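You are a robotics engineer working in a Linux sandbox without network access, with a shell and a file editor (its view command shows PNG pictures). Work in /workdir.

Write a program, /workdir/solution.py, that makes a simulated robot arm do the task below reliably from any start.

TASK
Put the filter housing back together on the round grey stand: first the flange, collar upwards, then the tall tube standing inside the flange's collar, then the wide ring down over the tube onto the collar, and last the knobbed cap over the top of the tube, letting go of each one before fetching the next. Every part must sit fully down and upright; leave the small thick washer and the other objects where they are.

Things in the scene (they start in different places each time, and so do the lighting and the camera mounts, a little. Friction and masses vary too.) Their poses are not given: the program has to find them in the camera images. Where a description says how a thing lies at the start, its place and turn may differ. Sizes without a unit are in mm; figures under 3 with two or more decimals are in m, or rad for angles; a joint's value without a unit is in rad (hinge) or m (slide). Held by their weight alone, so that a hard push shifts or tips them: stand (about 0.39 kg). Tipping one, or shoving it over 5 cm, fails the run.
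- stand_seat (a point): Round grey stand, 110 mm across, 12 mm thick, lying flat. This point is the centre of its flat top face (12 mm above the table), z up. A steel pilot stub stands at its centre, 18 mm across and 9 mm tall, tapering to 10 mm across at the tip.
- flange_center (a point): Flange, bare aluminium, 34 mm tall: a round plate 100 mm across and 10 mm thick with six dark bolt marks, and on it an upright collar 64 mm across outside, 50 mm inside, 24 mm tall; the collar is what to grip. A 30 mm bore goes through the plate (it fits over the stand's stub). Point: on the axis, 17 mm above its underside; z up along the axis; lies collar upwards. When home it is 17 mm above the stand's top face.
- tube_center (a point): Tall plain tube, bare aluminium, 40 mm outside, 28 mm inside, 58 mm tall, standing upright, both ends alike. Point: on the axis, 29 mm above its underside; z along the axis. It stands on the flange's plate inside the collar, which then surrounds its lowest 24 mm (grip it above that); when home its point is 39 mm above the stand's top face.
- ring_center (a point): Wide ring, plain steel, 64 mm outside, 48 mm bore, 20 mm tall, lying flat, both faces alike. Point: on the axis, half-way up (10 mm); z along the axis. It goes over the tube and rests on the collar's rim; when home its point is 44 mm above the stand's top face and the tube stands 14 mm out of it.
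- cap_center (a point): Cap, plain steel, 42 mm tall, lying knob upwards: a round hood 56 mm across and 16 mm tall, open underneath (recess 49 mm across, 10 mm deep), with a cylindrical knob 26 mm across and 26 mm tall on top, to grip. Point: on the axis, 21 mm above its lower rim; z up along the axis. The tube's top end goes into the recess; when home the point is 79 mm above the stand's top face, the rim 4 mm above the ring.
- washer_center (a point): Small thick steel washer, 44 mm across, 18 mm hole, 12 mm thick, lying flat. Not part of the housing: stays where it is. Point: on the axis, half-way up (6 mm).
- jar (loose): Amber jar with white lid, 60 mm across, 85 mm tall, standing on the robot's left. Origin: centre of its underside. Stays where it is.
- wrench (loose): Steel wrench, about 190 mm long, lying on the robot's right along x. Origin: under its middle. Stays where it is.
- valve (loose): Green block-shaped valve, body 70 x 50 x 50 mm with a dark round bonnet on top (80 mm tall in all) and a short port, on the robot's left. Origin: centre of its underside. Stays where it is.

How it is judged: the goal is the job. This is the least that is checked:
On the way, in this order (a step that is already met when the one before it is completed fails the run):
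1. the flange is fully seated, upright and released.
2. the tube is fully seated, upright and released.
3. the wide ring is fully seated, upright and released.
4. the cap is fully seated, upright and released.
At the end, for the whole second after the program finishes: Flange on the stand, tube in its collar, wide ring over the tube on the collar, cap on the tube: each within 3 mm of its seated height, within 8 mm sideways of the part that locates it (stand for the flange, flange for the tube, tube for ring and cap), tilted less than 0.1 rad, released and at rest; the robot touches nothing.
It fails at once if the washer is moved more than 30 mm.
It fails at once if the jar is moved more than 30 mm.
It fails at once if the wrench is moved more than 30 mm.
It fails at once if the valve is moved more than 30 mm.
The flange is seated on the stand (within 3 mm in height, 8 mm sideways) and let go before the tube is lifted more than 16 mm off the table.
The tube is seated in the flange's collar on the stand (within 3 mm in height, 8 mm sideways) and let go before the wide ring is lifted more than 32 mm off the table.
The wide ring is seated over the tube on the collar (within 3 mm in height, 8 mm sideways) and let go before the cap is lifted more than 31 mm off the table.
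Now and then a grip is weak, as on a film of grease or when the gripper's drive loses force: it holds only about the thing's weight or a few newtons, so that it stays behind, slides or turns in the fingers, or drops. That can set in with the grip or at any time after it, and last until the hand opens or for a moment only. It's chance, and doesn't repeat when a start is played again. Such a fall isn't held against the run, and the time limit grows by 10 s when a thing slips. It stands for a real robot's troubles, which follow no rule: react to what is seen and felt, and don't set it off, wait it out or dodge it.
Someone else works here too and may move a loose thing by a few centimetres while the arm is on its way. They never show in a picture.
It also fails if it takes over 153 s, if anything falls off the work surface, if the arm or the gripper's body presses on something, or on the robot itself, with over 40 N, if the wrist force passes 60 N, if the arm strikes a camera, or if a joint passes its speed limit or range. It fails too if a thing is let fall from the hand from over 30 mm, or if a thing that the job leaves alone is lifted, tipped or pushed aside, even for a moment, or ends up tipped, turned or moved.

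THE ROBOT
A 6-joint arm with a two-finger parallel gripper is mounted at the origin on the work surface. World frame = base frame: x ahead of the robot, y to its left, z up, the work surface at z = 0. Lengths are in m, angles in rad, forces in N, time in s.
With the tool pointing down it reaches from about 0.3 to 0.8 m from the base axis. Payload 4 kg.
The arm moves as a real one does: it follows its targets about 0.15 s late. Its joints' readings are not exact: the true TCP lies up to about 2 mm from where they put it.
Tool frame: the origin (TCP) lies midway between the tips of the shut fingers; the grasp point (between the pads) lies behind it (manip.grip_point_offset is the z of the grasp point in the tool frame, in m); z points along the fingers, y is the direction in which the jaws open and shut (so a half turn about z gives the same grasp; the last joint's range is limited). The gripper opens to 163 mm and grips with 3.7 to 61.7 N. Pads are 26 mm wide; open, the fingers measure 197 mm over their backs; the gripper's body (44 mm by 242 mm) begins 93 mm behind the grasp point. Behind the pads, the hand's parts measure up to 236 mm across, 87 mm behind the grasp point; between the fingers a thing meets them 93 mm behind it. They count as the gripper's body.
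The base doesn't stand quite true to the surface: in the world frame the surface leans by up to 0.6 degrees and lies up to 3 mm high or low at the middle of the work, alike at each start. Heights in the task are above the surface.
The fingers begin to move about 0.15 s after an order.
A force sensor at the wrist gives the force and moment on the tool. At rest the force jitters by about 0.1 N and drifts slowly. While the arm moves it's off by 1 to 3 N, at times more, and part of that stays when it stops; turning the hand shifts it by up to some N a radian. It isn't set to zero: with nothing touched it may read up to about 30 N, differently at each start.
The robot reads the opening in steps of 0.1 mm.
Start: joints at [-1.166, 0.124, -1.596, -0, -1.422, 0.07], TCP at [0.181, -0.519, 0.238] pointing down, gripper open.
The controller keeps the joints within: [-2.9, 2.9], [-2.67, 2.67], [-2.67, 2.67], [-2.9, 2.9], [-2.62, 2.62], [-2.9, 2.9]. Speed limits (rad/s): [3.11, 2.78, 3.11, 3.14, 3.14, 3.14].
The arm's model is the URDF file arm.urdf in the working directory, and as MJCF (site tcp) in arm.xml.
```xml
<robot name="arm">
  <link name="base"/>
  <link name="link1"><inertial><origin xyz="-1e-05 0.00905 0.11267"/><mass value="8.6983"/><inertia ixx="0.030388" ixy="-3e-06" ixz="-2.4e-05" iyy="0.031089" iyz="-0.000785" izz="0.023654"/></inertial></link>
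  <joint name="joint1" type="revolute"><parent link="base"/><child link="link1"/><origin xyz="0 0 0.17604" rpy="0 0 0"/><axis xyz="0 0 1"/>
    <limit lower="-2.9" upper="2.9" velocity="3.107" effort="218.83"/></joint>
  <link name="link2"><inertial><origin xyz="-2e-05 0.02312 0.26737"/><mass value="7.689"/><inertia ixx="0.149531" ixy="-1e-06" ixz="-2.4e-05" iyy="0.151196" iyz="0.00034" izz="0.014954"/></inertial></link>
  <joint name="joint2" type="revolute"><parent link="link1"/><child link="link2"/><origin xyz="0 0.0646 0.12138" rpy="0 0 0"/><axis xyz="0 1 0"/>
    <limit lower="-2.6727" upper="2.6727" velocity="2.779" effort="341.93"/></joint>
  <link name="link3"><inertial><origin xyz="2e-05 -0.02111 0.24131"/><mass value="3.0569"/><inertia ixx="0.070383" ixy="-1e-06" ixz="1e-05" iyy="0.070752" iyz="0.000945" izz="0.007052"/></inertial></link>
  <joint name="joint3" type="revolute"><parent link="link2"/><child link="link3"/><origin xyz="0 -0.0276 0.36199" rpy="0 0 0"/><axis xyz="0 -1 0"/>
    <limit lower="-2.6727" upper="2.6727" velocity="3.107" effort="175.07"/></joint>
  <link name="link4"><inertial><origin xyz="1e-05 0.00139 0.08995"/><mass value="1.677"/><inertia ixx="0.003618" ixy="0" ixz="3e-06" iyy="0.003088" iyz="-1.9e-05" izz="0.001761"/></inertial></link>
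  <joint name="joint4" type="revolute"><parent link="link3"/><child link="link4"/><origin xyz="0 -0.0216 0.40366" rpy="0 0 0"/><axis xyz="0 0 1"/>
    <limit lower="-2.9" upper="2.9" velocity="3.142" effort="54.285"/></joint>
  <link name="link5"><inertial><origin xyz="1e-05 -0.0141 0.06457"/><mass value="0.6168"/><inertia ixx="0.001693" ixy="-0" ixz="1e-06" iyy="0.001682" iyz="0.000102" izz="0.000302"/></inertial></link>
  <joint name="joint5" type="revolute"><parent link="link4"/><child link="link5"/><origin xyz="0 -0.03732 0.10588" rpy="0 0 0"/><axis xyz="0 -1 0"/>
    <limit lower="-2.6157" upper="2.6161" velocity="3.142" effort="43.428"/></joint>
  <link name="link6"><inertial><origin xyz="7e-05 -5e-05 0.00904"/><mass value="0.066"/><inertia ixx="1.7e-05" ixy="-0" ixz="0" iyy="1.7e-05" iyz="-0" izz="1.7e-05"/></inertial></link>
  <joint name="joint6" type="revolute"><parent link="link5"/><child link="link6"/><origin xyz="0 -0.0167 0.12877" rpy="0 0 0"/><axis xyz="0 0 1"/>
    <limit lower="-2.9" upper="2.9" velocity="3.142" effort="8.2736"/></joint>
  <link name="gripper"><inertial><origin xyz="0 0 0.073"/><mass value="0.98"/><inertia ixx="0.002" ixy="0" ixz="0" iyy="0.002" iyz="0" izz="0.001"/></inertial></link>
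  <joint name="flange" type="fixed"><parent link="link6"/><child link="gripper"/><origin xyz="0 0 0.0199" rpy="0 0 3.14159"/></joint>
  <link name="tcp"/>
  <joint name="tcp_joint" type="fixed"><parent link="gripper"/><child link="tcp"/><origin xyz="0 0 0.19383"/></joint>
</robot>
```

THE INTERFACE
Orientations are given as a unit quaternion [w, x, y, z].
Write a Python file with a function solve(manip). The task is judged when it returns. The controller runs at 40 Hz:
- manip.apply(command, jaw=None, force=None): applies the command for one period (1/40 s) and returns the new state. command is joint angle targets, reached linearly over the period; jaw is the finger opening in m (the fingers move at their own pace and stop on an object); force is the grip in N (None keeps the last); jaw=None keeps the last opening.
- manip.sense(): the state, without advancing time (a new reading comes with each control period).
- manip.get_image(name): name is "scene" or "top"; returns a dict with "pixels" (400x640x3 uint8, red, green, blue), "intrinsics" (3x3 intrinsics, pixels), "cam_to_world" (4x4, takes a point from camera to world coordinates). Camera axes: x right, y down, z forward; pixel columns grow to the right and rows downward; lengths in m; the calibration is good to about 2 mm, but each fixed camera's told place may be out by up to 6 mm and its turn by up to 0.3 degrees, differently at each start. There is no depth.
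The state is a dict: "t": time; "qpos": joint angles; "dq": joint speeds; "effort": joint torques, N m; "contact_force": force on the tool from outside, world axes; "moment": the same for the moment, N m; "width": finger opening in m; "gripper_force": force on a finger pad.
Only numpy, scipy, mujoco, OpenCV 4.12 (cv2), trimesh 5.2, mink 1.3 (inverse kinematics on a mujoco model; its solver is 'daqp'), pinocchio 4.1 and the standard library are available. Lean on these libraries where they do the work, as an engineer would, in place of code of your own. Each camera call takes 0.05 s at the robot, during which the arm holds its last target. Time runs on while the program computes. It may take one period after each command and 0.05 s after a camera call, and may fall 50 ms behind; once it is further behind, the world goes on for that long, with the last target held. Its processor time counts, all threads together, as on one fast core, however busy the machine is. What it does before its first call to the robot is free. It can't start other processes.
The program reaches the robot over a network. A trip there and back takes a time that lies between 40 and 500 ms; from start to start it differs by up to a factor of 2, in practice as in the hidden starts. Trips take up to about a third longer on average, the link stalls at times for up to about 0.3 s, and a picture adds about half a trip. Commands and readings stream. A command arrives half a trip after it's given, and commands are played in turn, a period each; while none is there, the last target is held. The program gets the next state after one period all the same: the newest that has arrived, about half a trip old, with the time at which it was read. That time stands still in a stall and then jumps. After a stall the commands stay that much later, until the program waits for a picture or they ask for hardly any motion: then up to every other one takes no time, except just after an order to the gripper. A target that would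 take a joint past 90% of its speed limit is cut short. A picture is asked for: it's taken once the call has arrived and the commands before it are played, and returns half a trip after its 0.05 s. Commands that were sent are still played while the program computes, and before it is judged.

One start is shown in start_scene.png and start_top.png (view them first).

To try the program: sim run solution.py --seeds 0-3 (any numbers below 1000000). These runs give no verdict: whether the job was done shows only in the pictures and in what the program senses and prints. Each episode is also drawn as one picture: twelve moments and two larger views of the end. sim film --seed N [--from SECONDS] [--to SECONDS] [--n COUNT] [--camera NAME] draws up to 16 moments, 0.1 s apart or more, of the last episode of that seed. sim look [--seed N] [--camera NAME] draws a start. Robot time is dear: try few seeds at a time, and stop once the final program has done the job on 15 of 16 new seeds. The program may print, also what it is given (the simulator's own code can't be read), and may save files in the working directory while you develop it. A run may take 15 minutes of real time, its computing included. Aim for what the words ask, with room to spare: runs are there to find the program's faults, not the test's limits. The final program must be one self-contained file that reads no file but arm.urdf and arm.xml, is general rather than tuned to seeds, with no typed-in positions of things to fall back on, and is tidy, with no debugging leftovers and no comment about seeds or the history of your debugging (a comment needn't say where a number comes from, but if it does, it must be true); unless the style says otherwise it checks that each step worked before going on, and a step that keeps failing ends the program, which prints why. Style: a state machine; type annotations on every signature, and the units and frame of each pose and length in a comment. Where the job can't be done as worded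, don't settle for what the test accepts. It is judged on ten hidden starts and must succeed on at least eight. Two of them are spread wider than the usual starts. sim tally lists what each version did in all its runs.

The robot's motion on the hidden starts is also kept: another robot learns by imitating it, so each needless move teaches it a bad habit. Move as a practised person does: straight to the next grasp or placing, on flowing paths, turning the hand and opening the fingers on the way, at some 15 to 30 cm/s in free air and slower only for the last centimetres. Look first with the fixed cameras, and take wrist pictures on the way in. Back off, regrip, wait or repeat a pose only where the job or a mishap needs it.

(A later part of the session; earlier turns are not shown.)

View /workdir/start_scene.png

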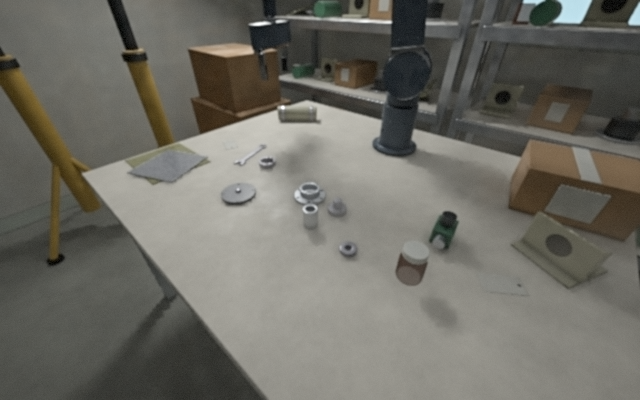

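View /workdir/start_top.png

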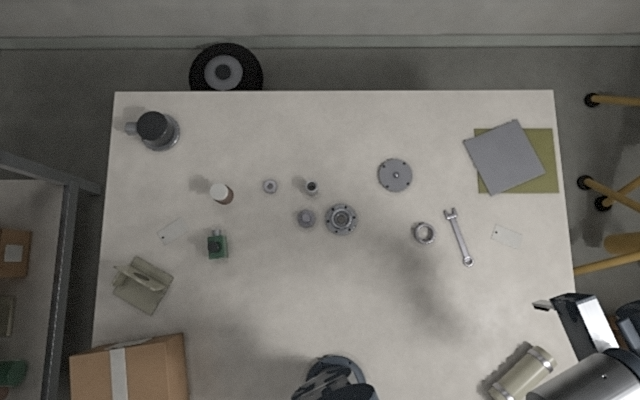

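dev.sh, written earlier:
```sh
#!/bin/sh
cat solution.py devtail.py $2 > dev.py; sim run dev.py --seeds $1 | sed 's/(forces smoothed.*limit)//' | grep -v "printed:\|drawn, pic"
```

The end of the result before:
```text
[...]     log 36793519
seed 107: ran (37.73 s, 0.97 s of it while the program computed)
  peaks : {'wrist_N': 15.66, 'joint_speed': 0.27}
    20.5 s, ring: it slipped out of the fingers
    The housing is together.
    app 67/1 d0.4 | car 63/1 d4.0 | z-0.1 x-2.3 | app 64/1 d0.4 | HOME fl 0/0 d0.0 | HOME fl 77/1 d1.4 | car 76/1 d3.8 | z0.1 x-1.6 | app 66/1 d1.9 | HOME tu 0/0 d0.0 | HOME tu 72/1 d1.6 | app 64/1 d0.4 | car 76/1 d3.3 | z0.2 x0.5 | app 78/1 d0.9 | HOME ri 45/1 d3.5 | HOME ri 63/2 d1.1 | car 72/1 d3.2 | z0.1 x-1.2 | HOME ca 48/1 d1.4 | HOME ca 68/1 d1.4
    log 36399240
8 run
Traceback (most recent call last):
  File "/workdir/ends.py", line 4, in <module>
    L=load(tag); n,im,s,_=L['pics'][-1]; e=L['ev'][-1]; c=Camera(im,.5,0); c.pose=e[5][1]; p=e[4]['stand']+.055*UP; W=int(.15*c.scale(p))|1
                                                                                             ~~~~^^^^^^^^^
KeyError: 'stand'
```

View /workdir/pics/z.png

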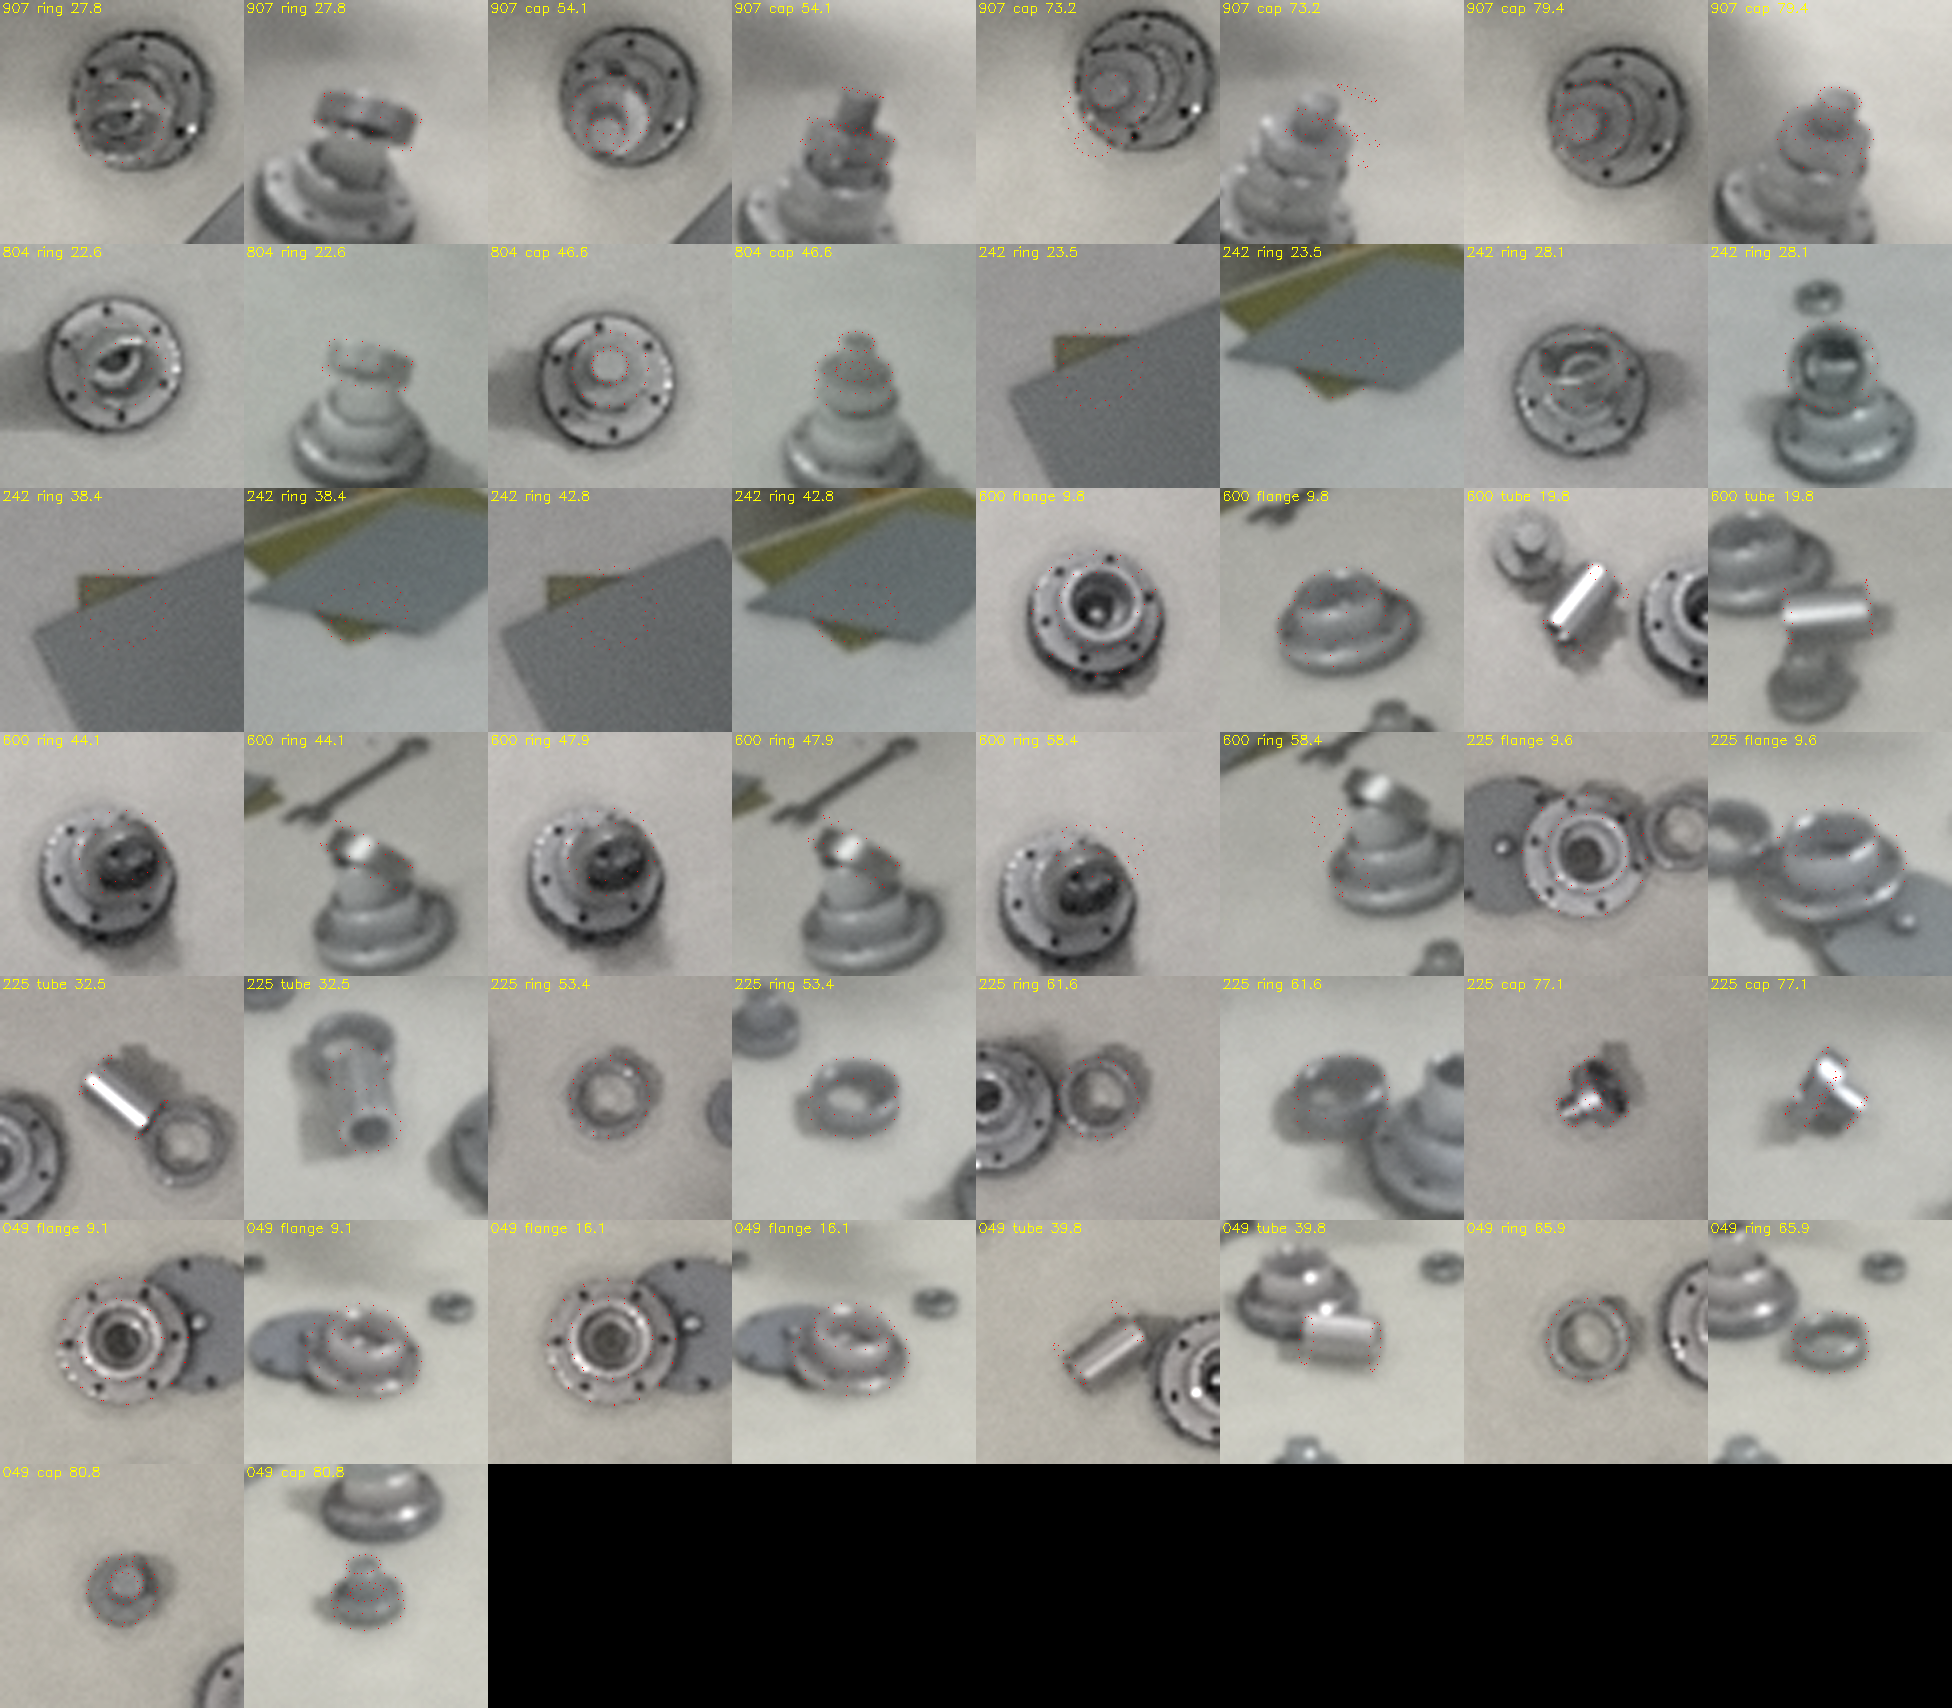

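```bash
cd /workdir && cat solution.py | head -620
```

```bash
cd /workdir && cat solution.py | tail -n +621
```

```bash
cd /workdir && cat off.py rp.py devtail.py dev.sh ends.py grab.py; ls data; sim tally
```

```text
"""Puts the filter housing together on its stand: flange, tube, wide ring, cap.

Units are m, rad, N and s; image coordinates are pixels (column, row). Every position is in the
TABLE frame unless a comment says otherwise: the base frame, tilted and raised a little so that the
work surface is z = 0. A part's position is the centre of its underside.

The parts are found by fitting rendered shapes to the two fixed cameras' pictures. The cameras'
poses are corrected during the job from the outline of the gripper's body. Each part is set down
by touch, and is seen to be in place before the next one is lifted.
"""
from __future__ import annotations

import copy
import enum
import itertools
from dataclasses import dataclass, field, replace
from typing import Any, Callable, Iterable

import cv2
import mink
import mujoco
import numpy as np
from scipy.ndimage import uniform_filter1d
from scipy.optimize import least_squares
from scipy.spatial.transform import Rotation

cv2.setNumThreads(1)
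Array = np.ndarray

# ---------------------------------------------------------------------------- the cell

PERIOD = 1 / 40  # s, one command
UP = np.array([0.0, 0.0, 1.0])
# The arm's mounting, measured by touching the surface with the shut fingers: in the base frame
# the surface is z = SURFACE_HEIGHT + SURFACE_SLOPE . (x, y).
SURFACE_HEIGHT = 0.0064  # m
SURFACE_SLOPE = (-0.0039, -0.0079)  # m per m
TABLE_TO_BASE = np.eye(4)
TABLE_TO_BASE[:3, :3] = Rotation.from_rotvec([SURFACE_SLOPE[1], -SURFACE_SLOPE[0], 0]).as_matrix()
TABLE_TO_BASE[2, 3] = SURFACE_HEIGHT
BASE_TO_TABLE = np.linalg.inv(TABLE_TO_BASE)

# The searched part of the surface, as a grid of points (m).
MAP_STEP = 0.003
MAP = np.stack(np.meshgrid(np.arange(0.24, 0.82, MAP_STEP), np.arange(-0.52, 0.54, MAP_STEP), [0.0],
                           indexing="ij"), -1)[:, :, 0]
MAP_REACH = np.linalg.norm(MAP, axis=2)  # m, each point's distance from the arm's base

# The hand (m, tool frame).
BODY_BOX = ((-0.0211, 0.0211), (-0.120, 0.120), (-0.1925, -0.1114))  # its outline as pictures show it
BODY_CLEAR = 0.098  # from the fingertips to the lowest of the hand's wide parts
FINGER_HALF_WIDTH = 0.013
FINGER_THICKNESS = 0.017
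WRIST_TO_TCP = 0.194  # from the point the moment is given about

GRIP_FORCE = 14.0  # N; light, so that a part that is blocked slides in the fingers
JAW_ROOM = 0.034  # m, opening beyond a part's width when coming to it
RELEASE_ROOM = 0.022  # m, the same when letting go
SQUEEZE = 0.014  # m, how much narrower than a part the fingers are told to close
HOVER = 0.018  # m, gap above a part or the stack at which the last look is taken
TOUCH = 4.0  # N, rise in the upward force that counts as a touch
FREE_SPEED = 0.28  # m/s
NEAR_SPEED = 0.10  # m/s, with the fingers around a part
ACCELERATION = 0.9  # m/s^2
TURN_RATE = 1.3  # rad/s
LEAN = np.radians(45)  # rad, most that the hand leans to stand a fallen part up
STANDING = np.cos(0.3)  # a part whose unit axis points up by more than this is about upright
FALLEN = np.cos(1.0)  # and one whose axis points up by less than this lies on its side
MAX_TRIES = 5  # mishaps borne in any one step


Solid = tuple[float, float, float, float]  # m: outer radius, bore radius, bottom, top


@dataclass(frozen=True)
class Shape:
    """A body of revolution. Lengths in m, heights along its axis from its underside."""

    solids: tuple[Solid, ...]
    marks: tuple[int, float] = (0, 0.0)  # number of dark marks on the first solid, and their radius
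    recess: tuple[float, float] = (0.0, 0.0)  # radius and depth of a hollow in its underside
    backdrop: tuple[Solid, ...] = ()  # other things on the same axis, which show beside it or hide it

    @property
    def radius(self) -> float:
        """Largest radius (m)."""
        return max(solid[0] for solid in self.solids)

    @property
    def height(self) -> float:
        """Full height (m)."""
        return max(solid[3] for solid in self.solids)

    def raised(self, by: float) -> tuple[Solid, ...]:
        """Its solids, moved up the axis (m)."""
        return tuple((outer, bore, bottom + by, top + by) for outer, bore, bottom, top in self.solids)


SHAPES = {
    "stand": Shape(((0.055, 0, 0, 0.012), (0.007, 0, 0.012, 0.021)), (4, 0.046)),
    "flange": Shape(((0.050, 0.015, 0, 0.010), (0.032, 0.025, 0.010, 0.034)), (6, 0.042)),
    "tube": Shape(((0.020, 0.014, 0, 0.058),)),
    "ring": Shape(((0.032, 0.024, 0, 0.020),)),
    "cap": Shape(((0.028, 0, 0, 0.016), (0.013, 0, 0.016, 0.042)), recess=(0.0245, 0.010)),
    "washer": Shape(((0.022, 0.009, 0, 0.012),)),
}


@dataclass(frozen=True)
class Step:
    """How one part is held and where it goes. Lengths in m."""

    part: str
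    onto: str  # the part that locates it sideways
    width: float  # diameter where it is gripped
    grip: float  # height of the fingertips above its underside
    seat: float  # height of its underside above the table when home
    entry: float  # the same when it begins to engage
    goes_inside: bool  # whether it enters the locating part, or goes over it


STEPS = (
    Step("flange", "stand", 0.064, 0.016, 0.012, 0.021, False),
    Step("tube", "flange", 0.040, 0.034, 0.022, 0.046, True),
    Step("ring", "tube", 0.064, 0.005, 0.046, 0.080, False),
    Step("cap", "tube", 0.026, 0.023, 0.070, 0.080, False),
)


class Failure(Exception):
    """The job cannot go on; the message says why."""


def heading(angle: float | Array) -> Array:
    """Level unit vectors at the given angles (rad) from x."""
    return np.stack([np.cos(angle), np.sin(angle), np.zeros_like(angle)], -1)


def bearing(vector: Array) -> float:
    """The angle (rad) of a vector from x, seen from above."""
    return float(np.arctan2(vector[1], vector[0]))


def ease(t: Array) -> Array:
    """Goes from 0 to 1 with t, starting and ending gently."""
    t = np.clip(t, 0, 1)
    return 3 * t ** 2 - 2 * t ** 3


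def flat_distance(a: Array, b: Array) -> Array:
    """Distance (m) between points, seen from above."""
    return np.linalg.norm((a - b)[..., :2], axis=-1)


def square_grid(reach: float, step: float) -> Array:
    """Level offsets (m) on a grid, out to `reach` in x and y."""
    ticks = np.arange(-round(reach / step), round(reach / step) + 1) * step
    return np.stack(np.meshgrid(ticks, ticks, [0.0]), -1).reshape(-1, 3)


def box_corners(spans: Iterable[tuple[float, float]]) -> Array:
    """The eight corners of a box, from its spans along the three axes."""
    return np.array(list(itertools.product(*spans)))


def sample(image: Array, pixels: Array, method: int = cv2.INTER_LINEAR) -> Array:
    """An image's values at a 2-D array of pixel coordinates; zero outside it."""
    return cv2.remap(image, pixels.astype(np.float32), None, method)


# ---------------------------------------------------------------------------- the arm


def tool_rotations(angles: Array) -> Array:
    """Tool frame to table frame, for one or more pairs of yaw and lean (rad) as in Pose."""
    return Rotation.from_euler("ZYX", np.insert(angles, 2, np.pi, axis=-1)).as_matrix()


@dataclass(frozen=True)
class Pose:
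    """A pose of the hand. A path is an array with the five numbers of a pose in each row."""

    position: Array  # m, the TCP
    yaw: float  # rad, heading of the tool's x axis; the jaws close across it
    lean: float = 0.0  # rad, how far the wrist leans towards that heading; 0 points straight down

    def row(self) -> Array:
        """x, y, z (m), yaw, lean (rad)."""
        return np.array([*self.position, self.yaw, self.lean])

    def rotation(self) -> Array:
        """Tool frame to table frame."""
        return tool_rotations(self.row()[3:])

    def at_height(self, z: float) -> Pose:
        """The same pose with the TCP at height z (m)."""
        return Pose(np.array([*self.position[:2], z]), self.yaw, self.lean)

    def wrist_turn(self) -> float:
        """The yaw (rad) counted from the arm's own heading; the last joint makes this turn."""
        return self.yaw - bearing(self.position)


@dataclass(frozen=True)
class Posture:
    """Where the arm's parts are at one moment."""

    tcp: Array  # m
    rotation: Array  # tool frame to table frame
    links: list[tuple[Array, Array, float]]  # capsules around the links: two ends and a radius (m)
    width: float  # m, finger opening

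    def hand_points(self, points: Array) -> Array:
        """Points (m) of the tool frame in the table frame."""
        return self.tcp + points @ self.rotation.T


class Arm:
    """Streams hand poses to the robot and reads its senses."""

    # Capsules that cover the links: body, two ends (m, that body's frame), radius (m).
    CAPSULES = (("link2", (0, 0.05, 0), (0, 0.05, 0.362), 0.085),
                ("link3", (0, -0.02, 0), (0, -0.02, 0.36), 0.050),
                ("link4", (0, 0, -0.07), (0, 0, 0.04), 0.052),
                ("link5", (0, -0.01, 0), (0, 0.075, 0), 0.052),
                ("link6", (0, 0, -0.12), (0, 0, 0), 0.032))

    def __init__(self, manip: Any) -> None:
        self.manip = manip
        self.model = mujoco.MjModel.from_xml_path("arm.xml")
        self.data = mujoco.MjData(self.model)
        self.solver = mink.Configuration(self.model)
        self.task = mink.FrameTask("tcp", "site", position_cost=1.0, orientation_cost=1.0)
        self.limits = [mink.ConfigurationLimit(self.model)]
        self.state = manip.sense()
        self.solver.update(self.state["qpos"])
        start = self.posture()
        self.target = Pose(start.tcp, bearing(start.rotation[:, 0]))

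    def posture(self, ago: float = 0.0) -> Posture:
        """The arm as its newest joint readings put it, or a short time `ago` (s)."""
        self.data.qpos[:] = self.state["qpos"] - ago * self.state["dq"]
        mujoco.mj_kinematics(self.model, self.data)
        turn, shift = BASE_TO_TABLE[:3, :3], BASE_TO_TABLE[:3, 3]
        links = []
        for name, a, b, radius in self.CAPSULES:
            body = self.data.body(name)
            ends = (body.xpos + np.array([a, b]) @ body.xmat.reshape(3, 3).T) @ turn.T + shift
            links.append((ends[0], ends[1], radius))
        site = self.data.site("tcp")
        return Posture(turn @ site.xpos + shift, turn @ site.xmat.reshape(3, 3), links, self.state["width"])

    def send(self, pose: Pose, jaw: float | None = None) -> None:
        """Commands a pose, and a finger opening (m) if given, for one period."""
        goal = np.eye(4)
        goal[:3, :3], goal[:3, 3] = pose.rotation(), pose.position
        self.task.set_target(mink.SE3.from_matrix(TABLE_TO_BASE @ goal))
        for _ in range(2):
            step = mink.solve_ik(self.solver, [self.task], 1.0, "daqp", damping=1e-6, limits=self.limits)
            self.solver.integrate_inplace(step, 1.0)
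        self.target = pose
        self.state = self.manip.apply(self.solver.q, jaw=jaw, force=None if jaw is None else GRIP_FORCE)

    def wait(self, done: Callable[[], bool], patience: float) -> bool:
        """Holds still until `done`, for at most `patience` (s); says whether it came about."""
        for _ in range(round(patience / PERIOD)):
            if done():
                return True
            self.send(self.target)
        return done()

    def settle(self, within: float = 0.0005) -> None:
        """Waits for the TCP to come `within` (m) of its target."""
        self.wait(lambda: np.linalg.norm(self.posture().tcp - self.target.position) < within, 1.0)

    def wrench(self) -> Array:
        """Force (N) and moment (N m) at the wrist, with the sensor's offset still in them."""
        return np.concatenate([self.state["contact_force"], self.state["moment"]])

    def follow(self, path: Array, speeds: Array | float, jaw: float | None = None,
               trouble: Callable[[], bool] | None = None, jaw_from: float = 0.0) -> bool:
        """Runs along a path of closely spaced poses, no faster than `speeds` (m/s), from rest to rest.

        The opening `jaw` (m) is ordered once the path has risen to `jaw_from` (m). On `trouble` it
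        brakes along the path and returns False.
        """
        points = path * [1, 1, 1, 0.03, 0.03]  # a turn counts as a short way, so that it takes time too
        steps = np.maximum(np.linalg.norm(np.diff(points, axis=0), axis=1), 1e-7)
        along = np.concatenate([[0], np.cumsum(steps)])
        bend = np.linalg.norm(np.gradient(np.gradient(points, along, axis=0), along, axis=0), axis=1)
        turn = np.linalg.norm(np.gradient(path[:, 3:], along, axis=0) * [1, 2], axis=1)
        limit = np.minimum.reduce([np.broadcast_to(speeds, along.shape),
                                   np.sqrt(1.5 * ACCELERATION / (bend + 1e-6)), TURN_RATE / (turn + 1e-6)])
        limit[[0, -1]] = 0
        gain = 2 * ACCELERATION * along
        rising = np.minimum.accumulate(limit ** 2 - gain) + gain
        falling = np.minimum.accumulate((limit ** 2 + gain)[::-1])[::-1] - gain
        speed = np.sqrt(np.maximum(np.minimum(rising, falling), 1e-12))
        times = np.concatenate([[0], np.cumsum(2 * steps / (speed[1:] + speed[:-1]))])
        ticks = np.arange(-2, times[-1] / PERIOD + 3) * PERIOD
        plan = uniform_filter1d(np.interp(ticks, times, along), 5, mode="nearest")
        clock, rate, good = 0.0, 1.0, True
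        while clock < len(plan) - 1 and rate > 0:
            clock += rate
            here = np.interp(clock, np.arange(len(plan)), plan)
            row = np.array([np.interp(here, along, column) for column in path.T])
            due = row[2] >= jaw_from - 0.002 or clock > len(plan) / 2
            self.send(Pose(row[:3], *row[3:]), jaw if due else None)
            jaw = None if due else jaw
            good = good and not (trouble and trouble())
            rate -= 0 if good else 0.125
        return good

    def move(self, goal: Pose, speed: float, trouble: Callable[[], bool] | None = None) -> bool:
        """Goes straight to a pose, as `follow` does."""
        return self.follow(np.linspace(self.target.row(), goal.row(), 40), speed, trouble=trouble)

    def lower(self, gate: float, floor: float, trouble: Callable[[], bool]) -> bool:
        """Lowers the hand until what it holds touches.

        It slows down at the TCP heights `gate`, which it passes only when on its line, and `floor`,
        where the touch is due (m). Returns False on `trouble`, or with no touch 4 mm below `floor`.
        """
        start, speed = self.target, 0.0
        readings = []  # N, the first ones serve as the sensor's zero
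        for _ in range(round(8 / PERIOD)):
            z, real = self.target.position[2], self.posture().tcp
            if len(readings) < 6:
                readings.append(self.wrench()[2])
            if self.wrench()[2] - np.median(readings) > TOUCH:
                self.send(start.at_height(real[2]))
                return True
            if trouble() or real[2] < floor - 0.004:
                break
            wanted = min(np.interp(abs(z - gate), [0.0015, 0.007], [0.016, 0.06]),
< truncated lines 336-339 >
...           lowest = max(real[2] - 0.012, min(real[2], floor) - 0.0015)
            if real[2] > gate - 0.001:
                on_line = flat_distance(real, start.position) < 0.0012 or real[2] < gate + 0.001
                lowest = max(lowest, gate - 0.004 if on_line else gate + 0.002)
            self.send(start.at_height(min(z, max(z - speed * PERIOD, lowest))))
        return False


# ---------------------------------------------------------------------------- the cameras


class Camera:
    """A fixed camera: its told pose, and the correction found for it."""

    def __init__(self, shot: dict[str, Any], smoothing: float, evening: float) -> None:
        self.intrinsics = shot["intrinsics"]
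        self.told = BASE_TO_TABLE @ shot["cam_to_world"]  # camera frame to table frame
        self.pose = self.told  # the same, corrected
        self.smoothing = smoothing  # pixels, blur against noise
        self.evening = evening  # how far strong contrasts are toned down

    @property
    def eye(self) -> Array:
        """Its place (m)."""
        return self.pose[:3, 3]

    def correct(self, change: Array) -> None:
        """Shifts the told pose by change[:3] (m) and turns it by the rotation vector change[3:]."""
        self.pose = self.told.copy()
        self.pose[:3, 3] += change[:3]
        self.pose[:3, :3] = Rotation.from_rotvec(change[3:]).as_matrix() @ self.told[:3, :3]

    def project(self, points: Array, told: bool = False) -> Array:
        """The pixels of points (m), by the corrected pose or the told one."""
        pose = self.told if told else self.pose
        rays = (points - pose[:3, 3]) @ (pose[:3, :3] @ self.intrinsics.T)
        return rays[..., :2] / rays[..., 2:]

    def scale(self, point: Array) -> float:
        """Pixels per metre at a point (m)."""
        return self.intrinsics[0, 0] / max((point - self.eye) @ self.pose[:3, 2], 0.05)

    def slope(self, point: Array) -> Array:
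        """How a point's pixel changes with its position (2 x 3, pixels per m)."""
        return (self.project(point + 1e-4 * np.eye(3)) - self.project(point)).T / 1e-4

    def sensitivity(self, point: Array) -> Array:
        """How a point's pixel changes with the six numbers of `correct` (2 x 6)."""
        slope = self.slope(point)
        return np.hstack([-slope, np.cross(slope, point - self.eye)])

    def outline(self, points: Array) -> Array:
        """The convex outline (whole pixels) of points (m)."""
        return cv2.convexHull(np.round(self.project(points)).astype(np.int32))


PICTURE_AGE = 0.08  # s by which a picture is older than the readings that come with it
LENS_BLUR = 0.7  # pixels
DETAIL_SCALE = 1.2  # pixels; what is coarser, such as soft shadow, is left out of the fits


def fine_detail(image: Array, blur: float) -> Array:
    """An image blurred by `blur` (pixels), less all that is coarser than DETAIL_SCALE."""
    image = cv2.GaussianBlur(image, (0, 0), blur)
    return image - cv2.GaussianBlur(image, (0, 0), DETAIL_SCALE)


class Picture:
    """One camera image, prepared for fitting, with the arm's posture in it."""

    def __init__(self, camera: Camera, rgb: Array, posture: Posture) -> None:
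        self.camera, self.rgb, self.posture = camera, rgb, posture
        self.grey = cv2.transform(rgb.astype(np.float32), np.full((1, 3), 1 / 3))
        detail = fine_detail(np.sqrt(self.grey), camera.smoothing)
        self.detail = detail / np.sqrt(1 + camera.evening * cv2.GaussianBlur(detail ** 2, (0, 0), 1.5))
        self.floor = 0.03  # detail fainter than this counts for little in a fit
        self.links = np.zeros(self.grey.shape, np.uint8)  # 1 where the arm's links may be
        for a, b, radius in posture.links:
            for point in np.linspace(a, b, 12):
                centre = tuple(np.clip(camera.project(point), -5000, 5000).astype(int))
                cv2.circle(self.links, centre, int(radius * camera.scale(point)) + 2, 1, -1)
        hand = np.zeros_like(self.links)
        half = posture.width / 2
        fingers = [((-FINGER_HALF_WIDTH, FINGER_HALF_WIDTH), (side * half, side * (half + FINGER_THICKNESS)),
                    (-0.11, 0)) for side in (-1, 1)]
        for spans in (BODY_BOX, *fingers):
            cv2.fillConvexPoly(hand, camera.outline(posture.hand_points(box_corners(spans))), 1)
        self.robot = self.links | cv2.dilate(hand, np.ones((5, 5), np.uint8))  # 1 where any of it may be


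def body_edges(picture: Picture) -> list[tuple[Array, Array, Array]]:
    """Finds stretches of the gripper body's outline against a lighter background.

    For each: the point of the body (m), the outward normal in the image, and the pixel it is seen at.
    """
    camera = picture.camera
    corners = picture.posture.hand_points(box_corners(BODY_BOX))
    pixels = camera.project(corners)
    hull = cv2.convexHull(pixels.astype(np.float32), returnPoints=False).ravel()
    stretches = []
    for a, b in zip(hull, np.roll(hull, -1)):
        side = pixels[b] - pixels[a]
        length = np.linalg.norm(side)
        normal = np.array([side[1], -side[0]]) / max(length, 1e-6)
        normal *= np.sign(normal @ (pixels[a] - pixels.mean(0)))
        points = corners[a] + np.outer(np.arange(2, length - 2) / length, corners[b] - corners[a])
        for piece in np.array_split(points, 1 + len(points) // 22):
            if len(piece) >= 6:
                piece = piece[sample(picture.links, camera.project(piece)[None], cv2.INTER_NEAREST)[0] == 0]
            if len(piece) >= 6:
                stretches.append((piece, normal))
    offsets = np.arange(-10, 10.01, 0.25)  # pixels along the normal
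    rises = []
    for piece, normal in stretches:
        across = sample(picture.grey, camera.project(piece)[:, None] + np.outer(offsets, normal), cv2.INTER_CUBIC)
        rises.append(np.median(across[:, 4:] - across[:, :-4], axis=0))
    offsets = offsets[2:-2]
    shifts = square_grid(6, 0.5)[:, :2]
    support = np.zeros(len(shifts))
    for (piece, normal), rise in zip(stretches, rises):
        support += len(piece) * np.interp(shifts @ normal, offsets, np.clip(rise, 0, 40))
    shift = shifts[np.argmax(support * (1 - 0.004 * (shifts ** 2).sum(1)))]
    found = []
    for (piece, normal), rise in zip(stretches, rises):
        near = np.flatnonzero(np.abs(offsets - shift @ normal) <= 1.5)
        k = near[np.argmax(rise[near])]
        if near[0] < k < near[-1] and rise[k] > 14:
            peak = offsets[k] + 0.125 * (rise[k + 1] - rise[k - 1]) / (2 * rise[k] - rise[k + 1] - rise[k - 1])
            found.append((piece.mean(0), normal, camera.project(piece.mean(0)) + peak * normal))
    return found


class Calibration:
    """Corrects both cameras' poses from the hand's outline and from parts that both of them see."""

    POSE_ERROR = 0.0035  # m and rad, expected error of a told pose

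    def __init__(self, cameras: list[Camera]) -> None:
        self.cameras = cameras
        self.rows = [np.eye(12) / self.POSE_ERROR]  # linear equations in the corrections, of unit error
        self.values = [np.zeros(12)]

    def equations(self, camera: Camera, point: Array, pixel: Array) -> tuple[Array, Array]:
        """The two equations which say that a point (m) is seen at a pixel."""
        rows = np.zeros((2, 2, 6))
        rows[:, self.cameras.index(camera)] = camera.sensitivity(point)
        return rows.reshape(2, 12), pixel - camera.project(point, told=True)

    def add_hand(self, picture: Picture, error: float) -> None:
        """Adds the hand's outline in a picture, good to `error` (pixels)."""
        for point, normal, pixel in body_edges(picture):
            rows, values = self.equations(picture.camera, point, pixel)
            self.rows.append(normal[None] @ rows / error)
            self.values.append(normal[None] @ values / error)

    def add_part(self, places: list[Array], error: float) -> None:
        """Adds a part on the table, at the place (m) each camera gives it, good to `error` (pixels)."""
        rows, values = zip(*(self.equations(camera, places[0], camera.project(place))
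                             for camera, place in zip(self.cameras, places)))
        slide = np.vstack([camera.slope(places[0])[:, :2] for camera in self.cameras])
        unaffected = np.linalg.svd(slide)[0][:, 2:].T  # what sliding the part about cannot explain
        self.rows.append(unaffected @ np.vstack(rows) / error)
        self.values.append(unaffected @ np.concatenate(values) / error)

    def update(self) -> None:
        """Solves for the corrections and applies them."""
        rows, values = np.vstack(self.rows), np.concatenate(self.values)
        start = np.linalg.lstsq(rows, values)[0]
        best = least_squares(lambda x: rows @ x - values, start, lambda x: rows.copy(), loss="soft_l1",
                             x_scale=self.POSE_ERROR, ftol=1e-4, max_nfev=15).x
        for camera, change in zip(self.cameras, best.reshape(2, 6)):
            camera.correct(change)


# ---------------------------------------------------------------------------- finding things


@dataclass(frozen=True)
class Column:
    """An upright cylinder that something takes up. Lengths in m."""

    base: Array
    radius: float
    top: float  # height above the table

    def points(self) -> Array:
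        """Points (m) on its two rims."""
        rim = self.base + self.radius * heading(np.linspace(0, 2 * np.pi, 16, endpoint=False))
        return np.vstack([rim, rim + (self.top - self.base[2]) * UP])


def columns_of(shape: Shape, place: Array) -> list[Column]:
    """The room taken by a shape standing at a place (m)."""
    return [Column(place + low * UP, outer, place[2] + high) for outer, _, low, high in shape.solids]


def render(camera: Camera, shape: Shape, place: Array, axis: Array) -> tuple[Array, Array, Array]:
    """Draws a shape at a place (m), along a unit axis, as shading patterns of unknown strength.

    Returns the pixels in and around it, the patterns' fine detail there (pixels x patterns), and
    which of the pixels are in it.
    """
    fine, margin, bevel = 3, 3, 0.001  # rays per pixel each way; pixels around it; m
    turn = Rotation.align_vectors([axis], [UP])[0].as_matrix()  # shape's frame to table frame
    rims = np.vstack([column.points() for column in columns_of(shape, np.zeros(3))])
    corners = camera.project(place + rims @ turn.T)
    low = np.floor(corners.min(0)).astype(int) - 2 * margin
    size = np.ceil(corners.max(0)).astype(int) + 2 * margin + 1 - low
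    u, v = np.meshgrid(*(start + (np.arange(count * fine) + 0.5) / fine - 0.5
                         for start, count in zip(low, size)))
    rays = np.dstack([u, v, np.ones_like(u)]) @ (turn.T @ camera.pose[:3, :3] @ np.linalg.inv(camera.intrinsics)).T
    eye = (camera.eye - place) @ turn
    starts = (eye + rays * ((place - camera.eye) @ camera.pose[:3, 2])).astype(np.float32)
    rays = rays.astype(np.float32)
    # In the shape's frame a ray is at x + iy = xy + t * run and z = z0 + t * climb.
    xy, z0 = starts[..., 0] + 1j * starts[..., 1], starts[..., 2]
    run, climb = rays[..., 0] + 1j * rays[..., 1], rays[..., 2] + np.float32(1e-9)
    a, b, c = np.abs(run) ** 2 + 1e-9, (xy * run.conj()).real, np.abs(xy) ** 2
    depth = np.full(u.shape, np.inf, np.float32)
    face = np.zeros(u.shape, np.int8)
    faces = [(False, False)]  # for each: whether it is a wall, and whether it is the shape's own
    edges = []  # radius and height of the rims that face the camera
    solids = shape.solids
    if shape.recess[0] and eye[2] < 0:
        (outer, _, _, top), (bore, deep) = solids[0], shape.recess
        solids = ((outer, bore, 0.0, deep), (outer, 0.0, deep, top), *solids[1:])
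    for k, (outer, bore, bottom, top) in enumerate(solids + shape.backdrop):
        end = top if eye[2] > top else bottom
        t = (end - z0) / climb
        radius = np.abs(xy + run * t)
        hits = [(t, (radius < outer) & (radius >= bore), False)]
        for wall, side in ((outer, -1), (bore, 1))[:2 if bore else 1]:
            room = b * b - a * (c - wall ** 2)
            t = (side * np.sqrt(np.maximum(room, 0)) - b) / a
            hits.append((t, (room > 0) & (z0 + climb * t > bottom) & (z0 + climb * t < top), True))
            edges.append((wall, end))
        for t, hit, is_wall in hits:
            hit &= t < depth
            depth[hit], face[hit] = t[hit], len(faces)
            faces.append((is_wall, k < len(solids)))
    depth = np.where(face > 0, depth, np.clip(-z0 / climb, -1, 1))
    spot, height = xy + run * depth, z0 + climb * depth
    radius = np.abs(spot)
    around = spot / (radius + 1e-9)
    regions = [((face > 0) & (np.hypot(radius - rim, height - end) < bevel), [1]) for rim, end in edges]
    if axis[2] > STANDING:
        regions.append(((face == 0) * np.exp(-np.abs(radius - shape.radius) / 0.006), []))  # shade at its foot
        face[(face == 0) & (radius < shape.solids[0][1])] = len(faces)  # the floor of the bore
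        faces.append((False, True))
    streaks = [1] if axis[2] > STANDING else range(1, 7)  # a sloping wall mirrors the lamps
    regions += [(face == k, streaks if is_wall else []) for k, (is_wall, _) in enumerate(faces) if k]
    count, circle = shape.marks
    if count:
        regions.append(((face == 1) * np.exp(-0.5 * ((radius - circle) / 0.0025) ** 2), range(count, 25, count)))
    patterns = [np.array([own for _, own in faces])[face]]
    for region, orders in (item for item in regions if item[0].any()):
        patterns.append(region)
        for order in orders:
            wave = region * around ** order * (0.6 if order == 1 else 1.0)
            patterns += [wave.real, wave.imag]
    patterns = np.dstack([cv2.resize(pattern.astype(np.float32), size, interpolation=cv2.INTER_AREA)
                          for pattern in patterns])
    inside = patterns[..., 0] > 0.5
    disc = cv2.getStructuringElement(cv2.MORPH_ELLIPSE, (2 * margin + 1, 2 * margin + 1))
    window = cv2.dilate(inside.astype(np.uint8), disc) > 0
    detail = fine_detail(patterns, float(np.hypot(LENS_BLUR, camera.smoothing)))
    return np.argwhere(window)[:, ::-1] + low, detail[window][:, 1:], inside[window]


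class Template:
    """A shape's look in one picture, to be tried at small offsets from the place it was drawn at."""

    def __init__(self, picture: Picture, shape: Shape, place: Array, axis: Array, others: Iterable[Column]) -> None:
        self.camera = camera = picture.camera
        self.floor = picture.floor
        self.middle = place + shape.height / 2 * axis
        self.pixels, self.patterns, self.inside = render(camera, shape, place, axis)
        hidden = np.zeros_like(picture.robot)
        for column in others:
            overhead = column.base[2] > self.middle[2]
            nearer = flat_distance(column.base, camera.eye) < flat_distance(self.middle, camera.eye)
            if overhead or (nearer and column.top > place[2] + 0.001):
```

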